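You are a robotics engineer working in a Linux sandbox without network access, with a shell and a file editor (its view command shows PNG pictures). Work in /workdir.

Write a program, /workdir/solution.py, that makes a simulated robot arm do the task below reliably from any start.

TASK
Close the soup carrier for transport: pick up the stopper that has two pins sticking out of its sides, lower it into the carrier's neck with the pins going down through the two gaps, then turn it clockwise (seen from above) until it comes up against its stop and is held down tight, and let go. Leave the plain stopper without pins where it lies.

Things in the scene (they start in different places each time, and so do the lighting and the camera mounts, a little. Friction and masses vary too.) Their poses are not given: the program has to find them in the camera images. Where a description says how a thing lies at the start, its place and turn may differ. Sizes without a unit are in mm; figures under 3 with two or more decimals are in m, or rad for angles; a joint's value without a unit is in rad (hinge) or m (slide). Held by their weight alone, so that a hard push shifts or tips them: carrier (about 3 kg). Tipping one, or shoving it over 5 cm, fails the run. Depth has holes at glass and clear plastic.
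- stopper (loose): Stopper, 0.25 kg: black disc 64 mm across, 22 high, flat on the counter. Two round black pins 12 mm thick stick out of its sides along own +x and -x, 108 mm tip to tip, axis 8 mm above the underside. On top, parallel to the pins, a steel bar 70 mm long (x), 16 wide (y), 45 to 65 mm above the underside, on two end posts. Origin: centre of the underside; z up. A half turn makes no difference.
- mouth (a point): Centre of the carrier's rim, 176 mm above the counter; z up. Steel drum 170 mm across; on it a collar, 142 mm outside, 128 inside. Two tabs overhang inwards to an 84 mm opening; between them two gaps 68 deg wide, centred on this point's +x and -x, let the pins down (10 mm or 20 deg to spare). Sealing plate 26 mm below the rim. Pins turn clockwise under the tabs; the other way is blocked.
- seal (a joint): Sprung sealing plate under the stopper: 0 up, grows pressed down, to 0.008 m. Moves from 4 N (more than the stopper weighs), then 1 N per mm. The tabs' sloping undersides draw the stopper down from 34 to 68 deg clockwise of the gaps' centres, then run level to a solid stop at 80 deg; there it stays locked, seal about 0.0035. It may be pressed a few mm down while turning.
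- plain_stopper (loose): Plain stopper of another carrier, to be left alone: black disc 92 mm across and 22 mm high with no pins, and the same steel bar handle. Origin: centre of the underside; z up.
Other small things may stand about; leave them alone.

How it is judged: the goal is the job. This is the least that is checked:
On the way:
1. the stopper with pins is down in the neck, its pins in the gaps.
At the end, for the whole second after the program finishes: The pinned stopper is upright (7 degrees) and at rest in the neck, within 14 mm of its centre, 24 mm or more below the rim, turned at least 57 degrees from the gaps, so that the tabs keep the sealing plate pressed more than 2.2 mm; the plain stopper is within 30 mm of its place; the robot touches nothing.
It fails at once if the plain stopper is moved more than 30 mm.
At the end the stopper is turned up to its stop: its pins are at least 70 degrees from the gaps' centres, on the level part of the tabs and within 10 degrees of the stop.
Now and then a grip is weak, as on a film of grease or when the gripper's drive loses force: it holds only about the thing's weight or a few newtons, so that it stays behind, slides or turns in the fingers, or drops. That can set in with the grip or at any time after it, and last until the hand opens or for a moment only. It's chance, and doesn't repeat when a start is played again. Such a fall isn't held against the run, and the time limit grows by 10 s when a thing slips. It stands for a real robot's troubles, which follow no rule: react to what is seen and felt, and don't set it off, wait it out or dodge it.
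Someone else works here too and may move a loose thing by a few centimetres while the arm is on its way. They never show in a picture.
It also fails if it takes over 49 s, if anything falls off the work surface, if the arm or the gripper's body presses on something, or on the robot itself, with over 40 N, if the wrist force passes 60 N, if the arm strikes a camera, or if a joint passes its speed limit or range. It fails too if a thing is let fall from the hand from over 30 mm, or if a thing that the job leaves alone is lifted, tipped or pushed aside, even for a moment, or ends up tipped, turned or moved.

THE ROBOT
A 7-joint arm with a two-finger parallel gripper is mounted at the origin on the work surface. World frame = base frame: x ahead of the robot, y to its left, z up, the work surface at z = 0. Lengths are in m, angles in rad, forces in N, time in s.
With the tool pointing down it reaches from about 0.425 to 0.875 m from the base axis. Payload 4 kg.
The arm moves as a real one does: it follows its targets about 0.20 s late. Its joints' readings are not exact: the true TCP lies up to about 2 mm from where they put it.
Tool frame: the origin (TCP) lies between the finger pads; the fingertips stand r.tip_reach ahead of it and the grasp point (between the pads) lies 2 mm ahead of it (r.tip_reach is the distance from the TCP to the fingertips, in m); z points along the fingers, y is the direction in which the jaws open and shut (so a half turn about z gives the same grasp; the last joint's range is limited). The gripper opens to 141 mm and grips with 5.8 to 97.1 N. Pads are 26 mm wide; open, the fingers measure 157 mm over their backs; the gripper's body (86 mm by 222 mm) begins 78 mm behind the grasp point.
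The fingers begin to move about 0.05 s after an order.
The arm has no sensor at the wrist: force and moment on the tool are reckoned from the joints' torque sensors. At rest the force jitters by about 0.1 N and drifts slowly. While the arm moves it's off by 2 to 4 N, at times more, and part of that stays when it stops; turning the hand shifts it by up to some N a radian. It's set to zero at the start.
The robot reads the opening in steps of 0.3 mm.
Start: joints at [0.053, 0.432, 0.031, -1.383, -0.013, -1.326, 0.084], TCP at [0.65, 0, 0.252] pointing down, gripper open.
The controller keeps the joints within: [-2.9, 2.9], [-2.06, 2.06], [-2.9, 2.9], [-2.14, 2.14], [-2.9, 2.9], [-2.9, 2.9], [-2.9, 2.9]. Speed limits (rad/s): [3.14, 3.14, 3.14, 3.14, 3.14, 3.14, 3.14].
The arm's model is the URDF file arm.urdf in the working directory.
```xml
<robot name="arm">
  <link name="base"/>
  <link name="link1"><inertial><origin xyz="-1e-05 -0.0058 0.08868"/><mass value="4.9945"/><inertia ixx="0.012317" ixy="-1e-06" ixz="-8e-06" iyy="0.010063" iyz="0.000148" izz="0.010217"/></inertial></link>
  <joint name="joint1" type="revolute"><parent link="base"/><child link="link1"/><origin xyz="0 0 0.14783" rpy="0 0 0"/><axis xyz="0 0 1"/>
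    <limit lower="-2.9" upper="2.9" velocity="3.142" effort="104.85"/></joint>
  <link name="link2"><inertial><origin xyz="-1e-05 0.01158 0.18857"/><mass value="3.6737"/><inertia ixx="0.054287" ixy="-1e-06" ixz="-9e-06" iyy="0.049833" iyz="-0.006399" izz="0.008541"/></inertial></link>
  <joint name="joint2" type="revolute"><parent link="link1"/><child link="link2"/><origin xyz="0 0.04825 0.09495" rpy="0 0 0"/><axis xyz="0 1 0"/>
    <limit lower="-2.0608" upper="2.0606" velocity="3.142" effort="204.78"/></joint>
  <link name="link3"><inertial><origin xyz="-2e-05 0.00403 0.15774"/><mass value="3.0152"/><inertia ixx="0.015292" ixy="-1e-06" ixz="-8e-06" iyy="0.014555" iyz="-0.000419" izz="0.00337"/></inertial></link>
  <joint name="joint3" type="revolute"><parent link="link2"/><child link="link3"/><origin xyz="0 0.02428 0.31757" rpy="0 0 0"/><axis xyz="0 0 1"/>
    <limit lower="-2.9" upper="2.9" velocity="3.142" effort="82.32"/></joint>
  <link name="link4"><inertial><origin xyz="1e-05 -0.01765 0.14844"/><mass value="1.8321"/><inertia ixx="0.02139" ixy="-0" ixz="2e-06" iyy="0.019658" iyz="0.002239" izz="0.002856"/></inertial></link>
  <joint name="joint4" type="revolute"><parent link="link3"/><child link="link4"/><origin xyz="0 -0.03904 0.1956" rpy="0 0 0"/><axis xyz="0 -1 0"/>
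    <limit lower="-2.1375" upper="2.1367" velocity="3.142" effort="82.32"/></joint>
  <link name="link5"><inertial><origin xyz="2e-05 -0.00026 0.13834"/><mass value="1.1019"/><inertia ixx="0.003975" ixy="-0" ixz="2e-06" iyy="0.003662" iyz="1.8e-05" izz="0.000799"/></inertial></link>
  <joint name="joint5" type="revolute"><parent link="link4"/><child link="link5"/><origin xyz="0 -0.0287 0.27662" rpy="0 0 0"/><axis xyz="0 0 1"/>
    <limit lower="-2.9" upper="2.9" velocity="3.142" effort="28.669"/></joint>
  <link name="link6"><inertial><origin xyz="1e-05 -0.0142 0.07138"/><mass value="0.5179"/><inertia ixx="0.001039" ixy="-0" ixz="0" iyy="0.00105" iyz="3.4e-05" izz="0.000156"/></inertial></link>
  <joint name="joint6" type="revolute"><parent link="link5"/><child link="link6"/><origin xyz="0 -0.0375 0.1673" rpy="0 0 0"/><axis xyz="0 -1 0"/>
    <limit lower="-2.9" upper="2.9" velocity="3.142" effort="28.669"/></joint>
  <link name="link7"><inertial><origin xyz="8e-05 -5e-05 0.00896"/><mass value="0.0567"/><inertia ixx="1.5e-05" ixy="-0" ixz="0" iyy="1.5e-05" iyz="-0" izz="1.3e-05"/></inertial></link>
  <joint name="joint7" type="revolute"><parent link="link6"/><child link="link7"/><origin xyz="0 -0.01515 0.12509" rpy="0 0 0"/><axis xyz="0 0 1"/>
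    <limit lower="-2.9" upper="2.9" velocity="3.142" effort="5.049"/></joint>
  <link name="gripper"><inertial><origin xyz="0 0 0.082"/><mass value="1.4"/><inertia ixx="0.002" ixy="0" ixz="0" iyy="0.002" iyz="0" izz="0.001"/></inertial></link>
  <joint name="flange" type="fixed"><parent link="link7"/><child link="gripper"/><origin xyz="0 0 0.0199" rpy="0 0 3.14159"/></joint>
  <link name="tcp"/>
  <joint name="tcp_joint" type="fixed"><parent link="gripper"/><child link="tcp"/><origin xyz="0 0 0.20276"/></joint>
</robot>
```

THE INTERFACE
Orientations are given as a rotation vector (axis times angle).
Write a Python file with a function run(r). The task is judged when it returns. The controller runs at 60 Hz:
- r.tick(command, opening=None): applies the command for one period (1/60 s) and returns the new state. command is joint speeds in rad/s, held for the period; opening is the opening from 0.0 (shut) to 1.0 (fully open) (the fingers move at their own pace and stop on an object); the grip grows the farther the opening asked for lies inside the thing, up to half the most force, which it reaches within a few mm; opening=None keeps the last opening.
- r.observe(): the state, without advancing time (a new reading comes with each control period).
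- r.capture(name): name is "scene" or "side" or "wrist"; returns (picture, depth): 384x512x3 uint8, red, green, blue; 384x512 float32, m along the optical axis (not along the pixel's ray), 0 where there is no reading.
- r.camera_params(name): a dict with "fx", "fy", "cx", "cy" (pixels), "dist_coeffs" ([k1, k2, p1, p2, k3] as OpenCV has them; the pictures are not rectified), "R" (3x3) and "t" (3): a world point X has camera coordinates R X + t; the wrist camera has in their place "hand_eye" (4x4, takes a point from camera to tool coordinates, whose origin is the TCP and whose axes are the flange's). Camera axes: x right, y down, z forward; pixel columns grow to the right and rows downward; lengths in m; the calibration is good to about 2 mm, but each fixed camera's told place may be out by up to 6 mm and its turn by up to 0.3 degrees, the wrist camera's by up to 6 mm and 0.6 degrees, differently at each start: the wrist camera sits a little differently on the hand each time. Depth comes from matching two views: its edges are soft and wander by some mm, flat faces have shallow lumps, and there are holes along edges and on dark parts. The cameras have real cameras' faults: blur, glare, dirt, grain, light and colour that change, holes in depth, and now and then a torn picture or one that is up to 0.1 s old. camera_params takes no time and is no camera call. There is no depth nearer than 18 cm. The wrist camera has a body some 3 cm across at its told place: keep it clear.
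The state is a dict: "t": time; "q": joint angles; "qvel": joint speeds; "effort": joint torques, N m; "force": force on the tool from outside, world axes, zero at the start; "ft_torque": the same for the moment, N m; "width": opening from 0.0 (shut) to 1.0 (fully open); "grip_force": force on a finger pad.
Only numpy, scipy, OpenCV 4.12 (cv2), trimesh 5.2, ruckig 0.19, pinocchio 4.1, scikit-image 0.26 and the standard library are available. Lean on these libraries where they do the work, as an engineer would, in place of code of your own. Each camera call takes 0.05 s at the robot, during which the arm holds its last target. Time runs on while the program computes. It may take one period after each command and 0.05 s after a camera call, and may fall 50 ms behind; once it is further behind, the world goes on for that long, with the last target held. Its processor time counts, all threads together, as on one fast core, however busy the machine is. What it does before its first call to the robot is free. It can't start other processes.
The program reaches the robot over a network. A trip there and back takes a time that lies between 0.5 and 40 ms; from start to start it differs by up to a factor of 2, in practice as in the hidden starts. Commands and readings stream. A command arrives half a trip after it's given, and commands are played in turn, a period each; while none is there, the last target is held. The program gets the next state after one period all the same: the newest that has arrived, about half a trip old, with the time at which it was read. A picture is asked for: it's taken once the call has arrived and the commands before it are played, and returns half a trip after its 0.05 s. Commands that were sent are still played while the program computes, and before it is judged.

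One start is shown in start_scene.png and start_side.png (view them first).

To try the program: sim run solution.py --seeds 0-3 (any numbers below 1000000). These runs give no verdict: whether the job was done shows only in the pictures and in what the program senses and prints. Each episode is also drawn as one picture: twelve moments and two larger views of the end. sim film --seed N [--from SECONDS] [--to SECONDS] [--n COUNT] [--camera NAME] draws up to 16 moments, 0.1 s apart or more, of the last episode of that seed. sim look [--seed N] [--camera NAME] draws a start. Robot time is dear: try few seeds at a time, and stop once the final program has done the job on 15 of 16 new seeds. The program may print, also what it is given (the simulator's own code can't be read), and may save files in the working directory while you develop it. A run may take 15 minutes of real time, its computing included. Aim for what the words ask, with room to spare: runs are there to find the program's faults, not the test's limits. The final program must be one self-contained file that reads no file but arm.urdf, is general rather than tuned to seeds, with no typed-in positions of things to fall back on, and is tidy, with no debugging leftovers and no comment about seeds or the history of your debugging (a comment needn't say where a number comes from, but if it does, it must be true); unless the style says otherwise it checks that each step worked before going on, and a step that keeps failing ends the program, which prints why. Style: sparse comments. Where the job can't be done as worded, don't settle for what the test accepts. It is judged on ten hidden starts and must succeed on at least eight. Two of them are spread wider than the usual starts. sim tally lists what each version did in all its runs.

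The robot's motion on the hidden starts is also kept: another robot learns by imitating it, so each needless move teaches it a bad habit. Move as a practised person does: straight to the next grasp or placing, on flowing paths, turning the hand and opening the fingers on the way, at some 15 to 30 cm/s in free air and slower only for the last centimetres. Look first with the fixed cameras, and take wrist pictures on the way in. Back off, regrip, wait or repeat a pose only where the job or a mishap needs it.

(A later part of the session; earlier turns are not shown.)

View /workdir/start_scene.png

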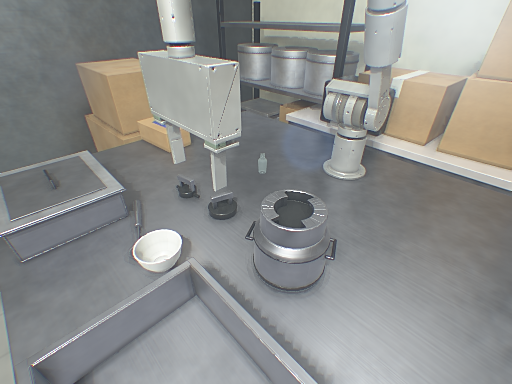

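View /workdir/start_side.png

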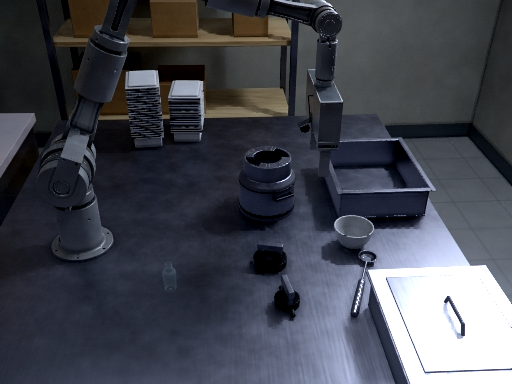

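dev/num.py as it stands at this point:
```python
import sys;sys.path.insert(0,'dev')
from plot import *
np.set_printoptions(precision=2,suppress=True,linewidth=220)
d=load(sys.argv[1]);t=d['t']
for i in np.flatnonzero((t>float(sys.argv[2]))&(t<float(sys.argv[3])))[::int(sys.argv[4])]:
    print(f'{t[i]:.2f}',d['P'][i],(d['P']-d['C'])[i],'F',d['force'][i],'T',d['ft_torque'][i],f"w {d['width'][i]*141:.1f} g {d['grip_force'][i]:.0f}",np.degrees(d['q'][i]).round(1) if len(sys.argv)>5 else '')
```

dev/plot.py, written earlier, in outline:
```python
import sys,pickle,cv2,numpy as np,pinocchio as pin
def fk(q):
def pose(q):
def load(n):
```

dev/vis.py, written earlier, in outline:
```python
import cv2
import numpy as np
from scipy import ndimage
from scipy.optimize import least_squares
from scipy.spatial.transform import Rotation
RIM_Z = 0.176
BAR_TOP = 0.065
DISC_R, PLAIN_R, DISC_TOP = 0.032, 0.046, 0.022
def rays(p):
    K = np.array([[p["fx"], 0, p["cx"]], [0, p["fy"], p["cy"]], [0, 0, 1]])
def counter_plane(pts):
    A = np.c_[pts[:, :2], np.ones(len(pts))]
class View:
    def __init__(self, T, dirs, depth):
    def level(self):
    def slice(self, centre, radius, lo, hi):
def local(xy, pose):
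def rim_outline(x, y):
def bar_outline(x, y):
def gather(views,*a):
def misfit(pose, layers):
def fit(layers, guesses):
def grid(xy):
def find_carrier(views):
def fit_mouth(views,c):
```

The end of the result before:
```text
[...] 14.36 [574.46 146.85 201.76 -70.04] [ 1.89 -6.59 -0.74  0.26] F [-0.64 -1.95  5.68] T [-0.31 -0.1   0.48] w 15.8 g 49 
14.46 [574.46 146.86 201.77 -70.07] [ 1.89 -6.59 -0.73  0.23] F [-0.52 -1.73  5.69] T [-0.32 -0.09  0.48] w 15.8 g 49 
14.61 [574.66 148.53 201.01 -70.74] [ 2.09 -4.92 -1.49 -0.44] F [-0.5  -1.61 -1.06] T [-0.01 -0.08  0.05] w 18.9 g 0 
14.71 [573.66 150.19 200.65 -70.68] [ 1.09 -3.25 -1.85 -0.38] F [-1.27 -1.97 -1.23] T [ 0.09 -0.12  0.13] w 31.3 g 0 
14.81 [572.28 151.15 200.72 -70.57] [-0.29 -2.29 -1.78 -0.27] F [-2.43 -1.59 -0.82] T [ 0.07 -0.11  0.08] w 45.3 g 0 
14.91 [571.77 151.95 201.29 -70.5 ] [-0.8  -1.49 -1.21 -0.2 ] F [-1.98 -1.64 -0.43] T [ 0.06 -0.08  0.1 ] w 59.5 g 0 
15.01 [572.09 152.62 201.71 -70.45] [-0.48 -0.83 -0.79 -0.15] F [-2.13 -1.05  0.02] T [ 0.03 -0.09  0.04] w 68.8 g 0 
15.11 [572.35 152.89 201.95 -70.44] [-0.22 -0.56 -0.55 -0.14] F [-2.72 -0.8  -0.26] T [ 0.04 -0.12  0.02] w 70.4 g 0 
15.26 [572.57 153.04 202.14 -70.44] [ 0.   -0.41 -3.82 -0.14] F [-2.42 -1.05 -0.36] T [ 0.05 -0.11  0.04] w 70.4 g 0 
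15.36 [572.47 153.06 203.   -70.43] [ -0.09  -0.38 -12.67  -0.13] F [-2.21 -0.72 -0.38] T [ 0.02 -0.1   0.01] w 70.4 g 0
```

```bash
cd /workdir; python dev/plot.py r17801640; python dev/num.py r17801640 4.3 7 4
```

View /workdir/pics/film_11_1.png

View /workdir/pics/w.png

```text
4.37 [ 575.26 -390.82   57.99  -20.84] [ 0.52 -0.16  0.99  0.11] F [-2.1   0.14 -0.45] T [ 0.04  0.08 -0.1 ] w 70.4 g 0 
4.43 [ 575.18 -390.97   57.87  -20.86] [ 0.44 -0.31  0.87  0.1 ] F [-2.11 -0.09 -0.67] T [ 0.03  0.11 -0.1 ] w 68.8 g 0 
4.50 [ 575.03 -391.18   57.78  -20.88] [ 0.28 -0.52  0.78  0.07] F [-1.7 -0.5 -0.3] T [ 0.01  0.07 -0.13] w 61.7 g 0 
4.57 [ 574.8  -391.47   57.71  -20.89] [ 0.06 -0.81  0.71  0.06] F [-1.73 -0.11 -0.86] T [ 0.05  0.11 -0.08] w 52.7 g 0 
4.63 [ 574.63 -391.69   57.66  -20.91] [-0.12 -1.03  0.66  0.04] F [-1.94 -0.31 -0.35] T [ 0.02  0.08 -0.14] w 43.4 g 0 
4.70 [ 574.48 -391.89   57.64  -20.93] [-0.26 -1.22  0.64  0.03] F [-2.3  -0.3  -0.32] T [ 0.02  0.09 -0.12] w 33.8 g 0 
4.77 [ 574.38 -392.     57.6   -20.94] [-0.37 -1.34  0.6   0.02] F [-2.02  0.27 -0.19] T [ 0.01  0.07 -0.09] w 24.5 g 0 
4.83 [ 574.22 -391.87   57.59  -20.97] [-0.53 -1.2   0.59 -0.02] F [-2.54 -1.59 -1.65] T [-0.12  0.13 -0.09] w 15.8 g 49 
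4.90 [ 574.25 -391.81   57.59  -20.96] [-0.49 -1.14  0.59 -0.01] F [-1.57 -0.39  0.55] T [-0.02 -0.01 -0.1 ] w 15.8 g 49 
4.97 [ 574.24 -391.82   57.59  -20.96] [-0.51 -1.15  0.59 -0.01] F [-1.57 -0.27  0.73] T [ 0.02 -0.01 -0.12] w 15.8 g 49 
5.03 [ 574.23 -391.82   57.59  -20.95] [-0.51 -1.15  0.59  0.  ] F [-1.27 -0.33  0.68] T [-0.04 -0.01 -0.09] w 15.8 g 21 
5.10 [ 574.26 -391.8    57.6   -20.95] [-0.48 -1.14  0.6   0.01] F [-1.37 -0.13  0.59] T [-0.02  0.   -0.09] w 16.1 g 12 
5.17 [ 574.25 -391.8    57.59  -20.95] [-0.49 -1.13  0.59  0.01] F [-1.57 -0.29  1.11] T [-0.08  0.04 -0.09] w 16.1 g 12 
5.23 [ 574.25 -391.8    57.58  -20.94] [-0.5  -1.13  0.58  0.01] F [-1.55 -0.16  1.66] T [-0.06  0.04 -0.09] w 16.1 g 12 
5.30 [ 574.23 -391.81   57.58  -20.94] [-0.51 -1.15  0.58  0.01] F [-1.49 -0.32  1.73] T [-0.06  0.04 -0.09] w 16.1 g 12 
5.42 [ 574.25 -391.81   57.57  -20.94] [-0.5  -1.14  0.49  0.01] F [-1.54 -0.33  1.82] T [-0.08  0.03 -0.09] w 16.1 g 12 
5.49 [ 574.26 -391.8    57.56  -20.94] [-0.48 -1.14 -1.49  0.01] F [-1.45 -0.37  1.78] T [-0.08  0.04 -0.1 ] w 16.1 g 12 
5.56 [ 574.26 -391.8    57.57  -20.94] [-0.48 -1.14 -6.03  0.01] F [-1.47 -0.37  1.91] T [-0.09  0.03 -0.08] w 16.1 g 12 
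5.62 [ 574.25 -391.81   57.57  -20.94] [ -0.49  -1.14 -13.03   0.01] F [-1.47 -0.4   1.82] T [-0.1 -0.  -0.1] w 16.1 g 12 
5.69 [ 572.91 -390.81   57.79  -20.93] [ -1.83  -0.15 -22.09   0.02] F [-1.02 -0.35 -1.76] T [-0.09 -0.05 -0.06] w 16.1 g 12 
5.76 [ 570.88 -389.29   61.34  -20.93] [ -3.86   1.37 -29.85   0.02] F [-1.13 -0.61 -2.44] T [-0.08  0.04 -0.09] w 16.1 g 12 
5.83 [ 570.69 -389.07   69.34  -20.97] [ -4.04   1.59 -34.91  -0.02] F [-1.82  0.1  -2.59] T [ 0.1   0.13 -0.09] w 15.8 g 12 
5.89 [ 572.03 -389.95   80.1   -20.96] [ -2.7    0.71 -38.61  -0.01] F [-1.55  0.45 -1.22] T [ 0.04  0.05 -0.05] w 10.2 g 0 
5.96 [ 573.5  -390.84   92.91  -20.94] [ -1.23  -0.18 -41.3    0.01] F [-2.15 -0.56 -0.64] T [ 0.01  0.08 -0.14] w 2.5 g 0 
6.03 [ 574.84 -391.39  106.38  -20.92] [  0.11  -0.74 -43.95   0.04] F [-0.41 -0.95 -0.49] T [-0.02  0.01 -0.08] w 0.6 g 0 
6.09 [ 575.68 -391.58  120.61  -20.9 ] [  0.95  -0.92 -46.06   0.06] F [-1.11  0.27 -1.16] T [ 0.04  0.08 -0.05] w 0.3 g 0 
6.21 [ 576.13 -391.62  146.76  -20.87] [  1.4   -0.96 -36.03   0.09] F [-1.84 -0.03  1.63] T [-0.01  0.04 -0.12] w 0.3 g 0 
6.28 [ 576.33 -391.54  159.03  -20.86] [  1.6   -0.88 -39.26   0.1 ] F [-1.49 -0.69 -1.3 ] T [ 0.05  0.13 -0.13] w 0.3 g 0 
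6.34 [ 575.97 -391.16  171.42  -20.85] [  1.23  -0.5  -41.33   0.1 ] F [-1.91 -0.92 -1.3 ] T [ 0.02  0.11 -0.16] w 0.3 g 0 
6.41 [ 575.79 -390.98  185.04  -20.85] [  1.09  -0.73 -40.77   0.05] F [-0.95  0.16 -0.17] T [ 0.02  0.05 -0.03] w 0.3 g 0 
6.47 [ 575.78 -391.08  198.98  -20.84] [  1.23  -2.67 -38.14  -0.21] F [ 0.46 -0.52 -0.93] T [ 0.04  0.07 -0.02] w 0.3 g 0 
6.54 [ 575.5  -391.15  212.42  -20.81] [  1.23  -6.04 -33.98  -0.64] F [-0.91  0.66 -0.25] T [0.03 0.08 0.01] w 0.3 g 0 
6.61 [ 575.01 -390.76  224.66  -20.72] [  1.14 -10.39 -28.74  -1.21] F [-1.23 -0.51 -0.  ] T [ 0.01  0.08 -0.1 ] w 0.3 g 0 
6.67 [ 573.93 -389.82  235.3   -20.6 ] [  0.58 -15.62 -22.65  -1.95] F [-1.44 -0.59  0.54] T [-0.02  0.01 -0.11] w 0.3 g 0 
6.74 [ 572.46 -387.24  244.13  -20.16] [ -0.26 -20.6  -15.79  -2.57] F [-1.72 -1.85  0.89] T [-0.11  0.09 -0.1 ] w 0.3 g 0 
6.81 [ 572.56 -381.35  250.82  -19.4 ] [  0.6  -23.62  -9.18  -3.05] F [-0.51  0.41  0.17] T [-0.03 -0.01  0.02] w 0.3 g 0 
6.88 [ 573.45 -374.66  256.59  -18.43] [  2.35 -27.15  -3.41  -3.51] F [-1.03 -0.82  1.11] T [-0.03  0.03 -0.11] w 0.3 g 0 
6.94 [ 573.83 -366.82  259.45  -17.29] [  3.7  -30.79  -0.55  -3.98] F [-0.1  -0.41  1.49] T [-0.09 -0.06 -0.02] w 0.3 g 0
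```

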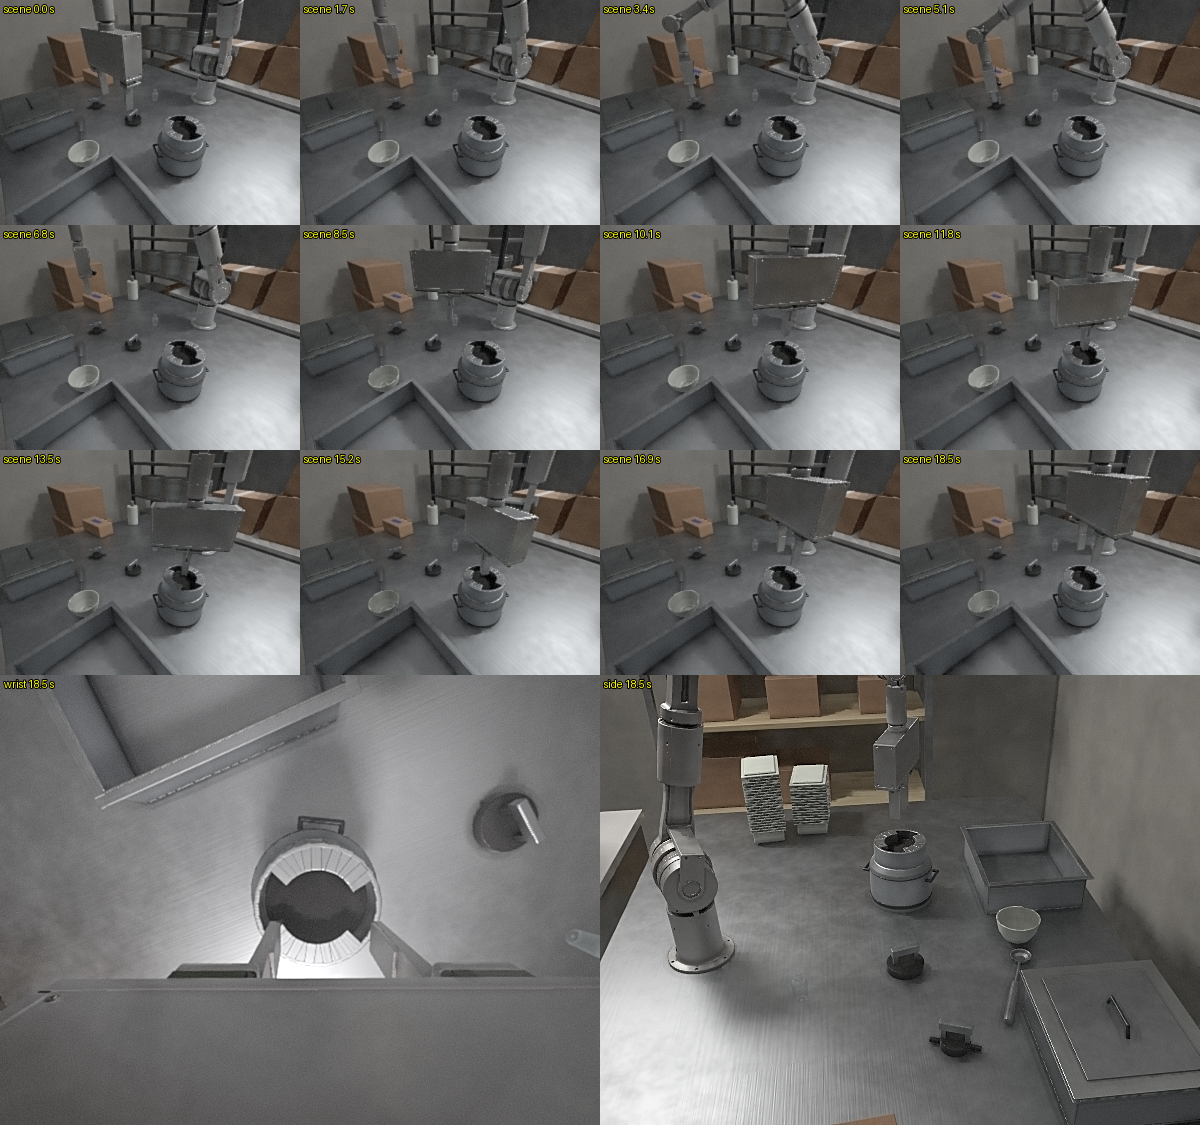

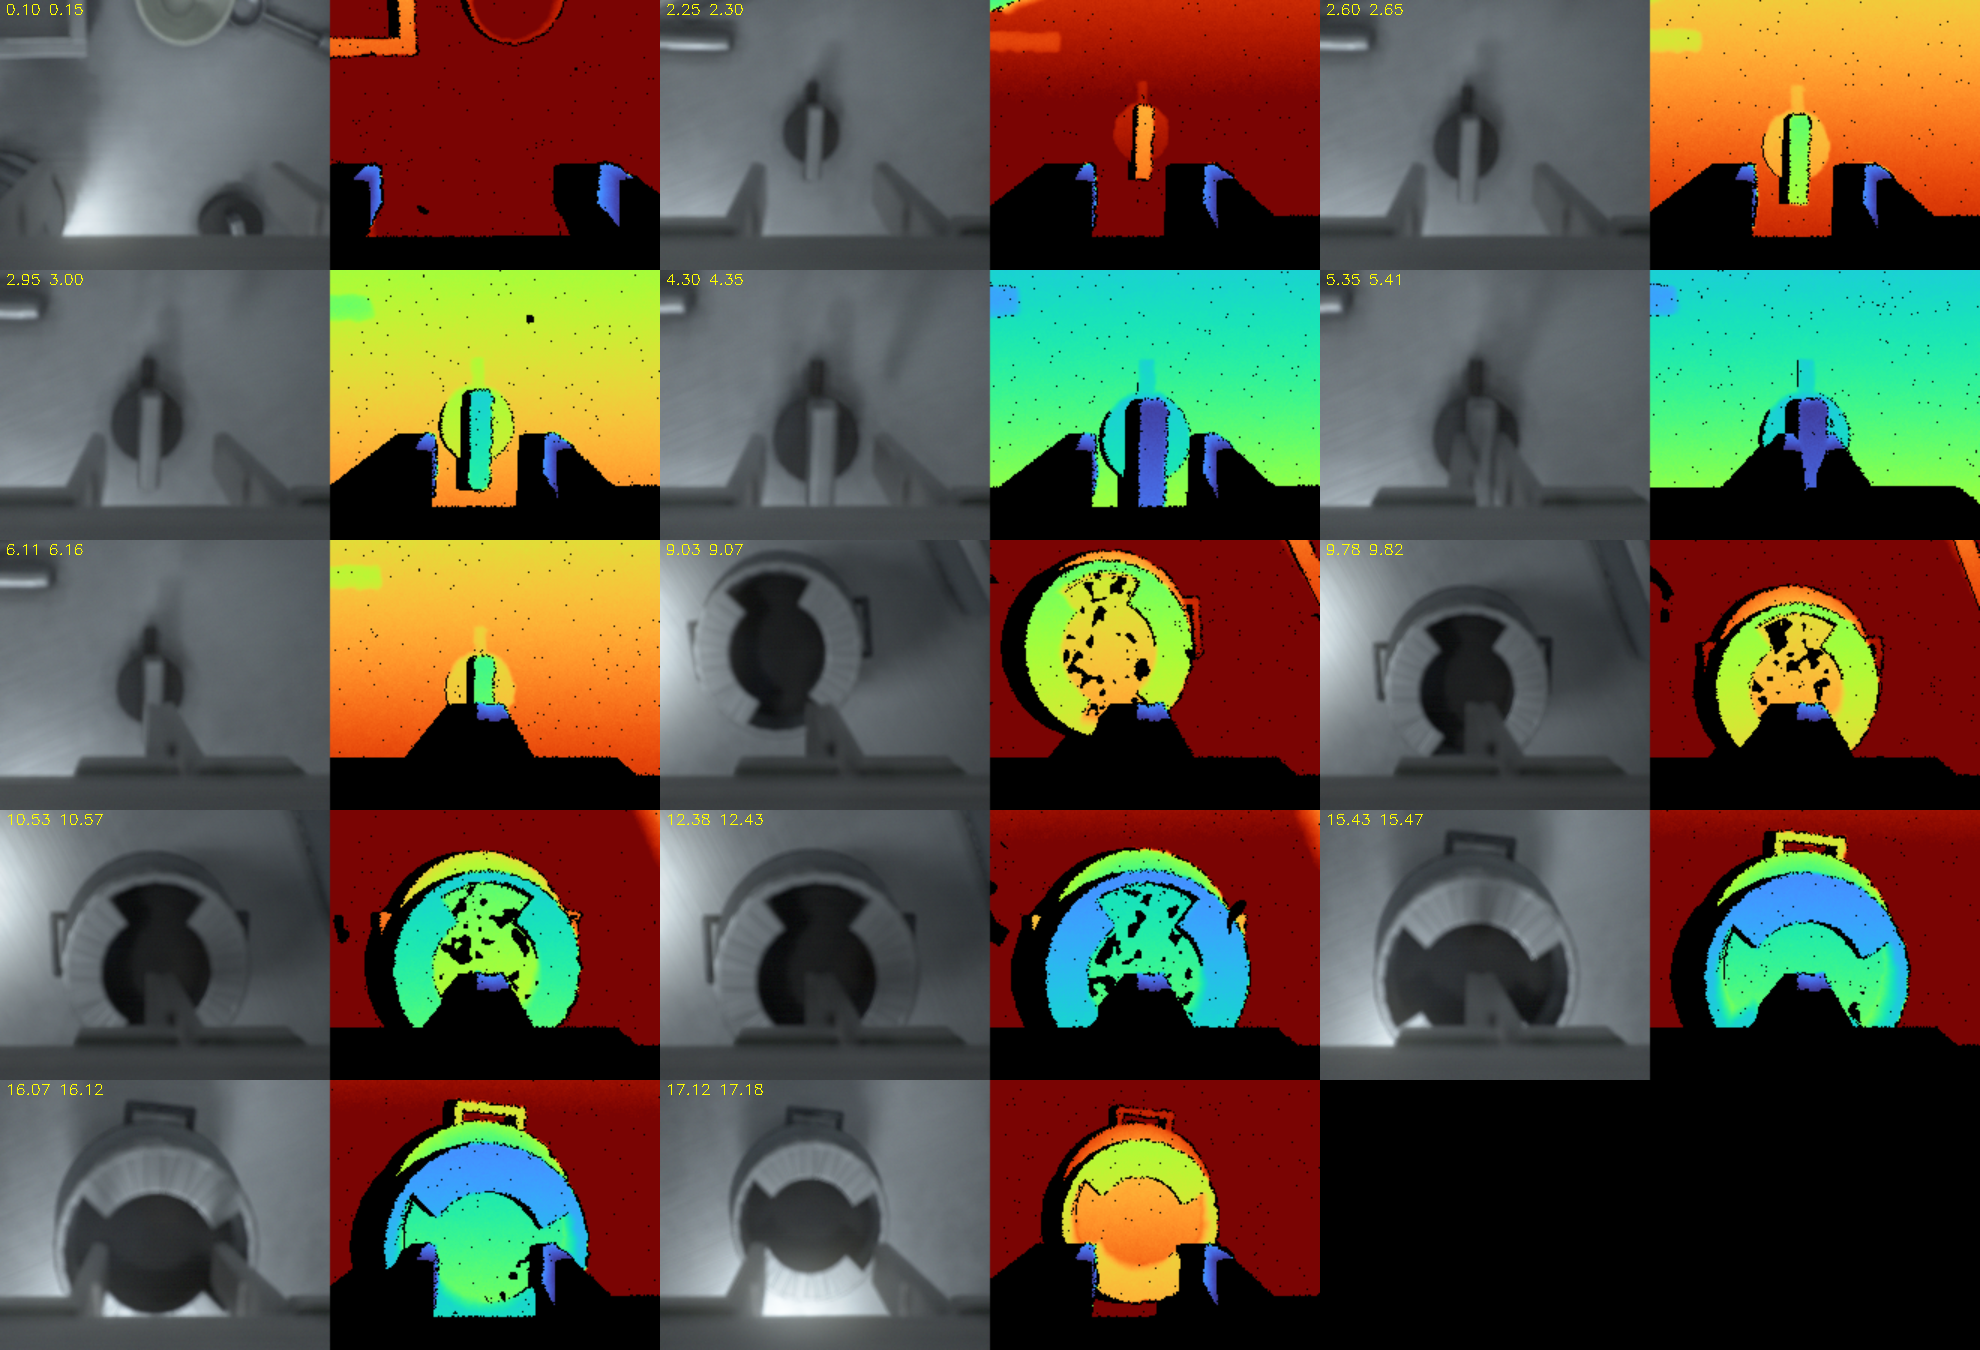

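```bash
cd /workdir; cat > dev/t2.py <<'E'
import sys;sys.path.insert(0,'dev')
from plot import *
from vis import *
np.set_printoptions(precision=2,suppress=True,linewidth=220)
for n in('r17798824','r17801640','r17798305'):
    d=load(n);p=d['par']['wrist'];H=p['hand_eye'];dirs=rays(p)
    for nm,i,a,b,(im,dep) in d['caps']:
        if nm!='wrist':continue
        T=fk(b['q']);v=View(T@H,dirs,dep);P=v.pts[np.linalg.norm(v.pts[:,:2]-T[:2,3],axis=1)<.3]
        P=P[(P[:,0]<.72)];c=counter_plane(P)
        Q=View(H,dirs,dep).pts;w=b['width']*.141/2
        F=[Q[(Q[:,2]<.008)&(abs(Q[:,1]-s*(w+.002))<.012)&(abs(Q[:,0])<.03)] for s in(-1,1)]
        s=''
        if w>.02:
            f=F[1];yi=np.median(f[:,1]);fr=f[f[:,1]>yi+.002]
            s=f"y {np.array([np.median(F[0][:,1])+w,yi-w])*1000} x97 {np.array([np.percentile(f[:,0],97) for f in F])*1000} front {np.median(fr[:,0])*1000:.1f} {len(fr)}"
        print(f"{b['t']:.2f} z{T[2,3]*1000:.0f} yaw{pose(b['q'])[3]:.0f} vz{(T[2,3]-fk(a['q'])[2,3])*20000:.0f} slope_tool",c[:2]@T[:2,:2]*1000,f'z0 {(c[:2]@T[:2,3]+c[2])*1000:.1f}',s)
    print()
def ik(p,q):
    R=np.diag([1.,-1,-1])
    for _ in range(200):
        T=fk(q);e=np.r_[p-T[:3,3],pin.log3(R@T[:3,:3].T)];J=pin.computeFrameJacobian(m,D,q,fid,pin.LOCAL_WORLD_ALIGNED)
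        q=q+.3*np.linalg.pinv(J)@e
    return np.degrees(q)
for r in(.36,.4,.425,.8):
    for z in(.057,.2,.27): print(r,z,ik(np.array([r,0,z]),d['q'][0].copy()))
E
python dev/t2.py
```

```text
0.15 z252 yaw-0 vz0 slope_tool [-5.41 -4.78] z0 0.1 y [1.56 0.89] x97 [10.19 10.13] front 9.7 51
2.26 z178 yaw-17 vz-187 slope_tool [-9.3  -6.69] z0 -9.6 y [-2.92  1.  ] x97 [10.25 10.25] front 9.9 56
2.61 z127 yaw-18 vz-133 slope_tool [-8.11 -6.55] z0 -7.0 y [-2.89  0.87] x97 [10.2  10.12] front 9.7 58
2.96 z103 yaw-18 vz-28 slope_tool [-7.25 -6.77] z0 -1.7 y [-2.55  0.9 ] x97 [10.22 10.31] front 10.0 58
4.32 z58 yaw-14 vz-4 slope_tool [-7.3  -7.29] z0 -0.6 y [-2.47  0.96] x97 [10.27 10.33] front 10.0 58
5.37 z57 yaw-14 vz0 slope_tool [-7.54 -7.4 ] z0 -0.4 
6.12 z135 yaw-14 vz228 slope_tool [-7.61 -6.63] z0 11.1 
9.15 z261 yaw8 vz-2 slope_tool [-4.5  -3.52] z0 0.6 
9.90 z259 yaw10 vz-1 slope_tool [-4.35 -3.74] z0 0.6 
10.65 z221 yaw10 vz-60 slope_tool [-4.7  -3.85] z0 -2.4 
12.50 z203 yaw10 vz-0 slope_tool [-4.47 -4.04] z0 0.6 
15.55 z202 yaw-74 vz0 slope_tool [ 3.94 -6.71] z0 0.5 
16.20 z202 yaw-74 vz2 slope_tool [ 4.02 -7.32] z0 0.7 y [-2.49  0.82] x97 [10.42 10.45] front 10.0 58
17.25 z272 yaw-74 vz7 slope_tool [ 3.89 -7.25] z0 1.1 y [-2.87  0.95] x97 [10.01 10.27] front 9.8 56

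0.15 z252 yaw-0 vz0 slope_tool [-6.88  1.31] z0 -2.1 y [-4.44 -4.47] x97 [10.69 11.24] front 10.9 55
2.30 z175 yaw-20 vz-188 slope_tool [-9.8  -0.41] z0 -11.6 y [-7.11 -4.79] x97 [10.78 10.89] front 10.4 57
2.65 z125 yaw-20 vz-130 slope_tool [-8.84 -0.39] z0 -8.5 y [-7.65 -4.72] x97 [10.63 11.14] front 10.6 59
3.00 z103 yaw-20 vz-25 slope_tool [-8.01 -0.31] z0 -3.2 y [-6.79 -4.66] x97 [10.43 10.81] front 10.4 55
4.35 z58 yaw-21 vz-4 slope_tool [-8.17 -0.58] z0 -2.2 y [-6.42 -4.59] x97 [10.83 11.13] front 10.5 60
5.41 z58 yaw-21 vz-0 slope_tool [-7.91 -0.73] z0 -1.9 
6.16 z136 yaw-21 vz228 slope_tool [-8.23 -0.24] z0 9.4 
9.07 z260 yaw57 vz-1 slope_tool [-8.6  -2.51] z0 -1.9 
9.82 z260 yaw62 vz0 slope_tool [-8.58 -2.41] z0 -1.8 
10.57 z221 yaw63 vz-61 slope_tool [-8.37 -2.59] z0 -4.7 
12.43 z203 yaw63 vz-0 slope_tool [-8.28 -2.94] z0 -1.7 
15.47 z203 yaw-21 vz0 slope_tool [-1.6   2.45] z0 -1.7 
16.12 z203 yaw-21 vz0 slope_tool [-1.99  2.59] z0 -1.7 y [-6.12 -5.12] x97 [10.5  11.16] front 10.7 57
17.18 z272 yaw-21 vz6 slope_tool [-1.85  2.63] z0 -1.5 y [-7.3  -4.71] x97 [10.33 10.72] front 10.2 52

0.15 z252 yaw-0 vz0 slope_tool [-3.89  8.27] z0 -2.7 y [0.79 0.35] x97 [9.36 8.39] front 8.0 65
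1.97 z198 yaw-44 vz-168 slope_tool [-3.   9.7] z0 -10.8 y [-2.89  0.43] x97 [9.56 8.62] front 8.2 57
2.32 z145 yaw-46 vz-154 slope_tool [-2.93  9.59] z0 -10.3 y [-3.26  0.41] x97 [9.32 8.7 ] front 8.2 64
2.67 z109 yaw-45 vz-74 slope_tool [-3.2   8.72] z0 -6.2 y [-2.88  0.54] x97 [9.28 8.73] front 8.4 58
4.02 z58 yaw-43 vz-6 slope_tool [-3.76  7.9 ] z0 -3.0 y [-2.02  0.49] x97 [9.46 8.86] front 8.4 65
5.08 z57 yaw-43 vz0 slope_tool [-3.63  8.  ] z0 -2.7 
5.83 z135 yaw-43 vz227 slope_tool [-3.47  8.31] z0 8.7 
8.11 z260 yaw9 vz-2 slope_tool [-3.66  8.8 ] z0 -2.6 
8.86 z260 yaw14 vz-0 slope_tool [-3.47  8.47] z0 -2.5 
9.61 z221 yaw14 vz-61 slope_tool [-3.54  8.31] z0 -5.6 
11.46 z203 yaw14 vz0 slope_tool [-3.21  7.87] z0 -2.6 
14.51 z202 yaw-70 vz-0 slope_tool [5.47 7.76] z0 -2.6 
15.16 z202 yaw-70 vz2 slope_tool [5.63 7.56] z0 -2.5 y [-2.84  0.34] x97 [9.48 8.55] front 8.2 68
16.21 z272 yaw-70 vz6 slope_tool [5.89 7.64] z0 -2.2 y [-2.72  0.42] x97 [9.34 8.99] front 8.2 62

0.36 0.057 [  11.09    9.35   -3.75 -131.7     0.97  -38.98    6.64]
0.36 0.2 [  10.74   -3.63   -2.93 -121.41   -0.21  -62.21    7.91]
0.36 0.27 [  10.22   -7.16   -2.29 -114.71   -0.3   -72.45    8.04]
0.4 0.057 [   9.85   13.04   -3.36 -126.75    1.17  -40.24    5.69]
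0.4 0.2 [   9.68    0.97   -2.83 -117.      0.05  -62.03    6.82]
0.4 0.27 [   9.23   -2.48   -2.26 -110.54   -0.1   -71.94    7.  ]
0.425 0.057 [   9.11   15.25   -3.04 -123.59    1.21  -41.19    5.26]
0.425 0.2 [   8.99    3.72   -2.65 -114.12    0.19  -62.16    6.26]
0.425 0.27 [   8.57    0.35   -2.11 -107.79    0.01  -71.86    6.46]
0.8 0.057 [  0.88  48.51   5.03 -64.67  -4.09 -66.98   5.81]
0.8 0.2 [  0.53  43.34   6.28 -55.03  -4.35 -81.82   5.73]
0.8 0.27 [  0.36  42.49   7.4  -47.43  -4.99 -90.32   5.8 ]
```

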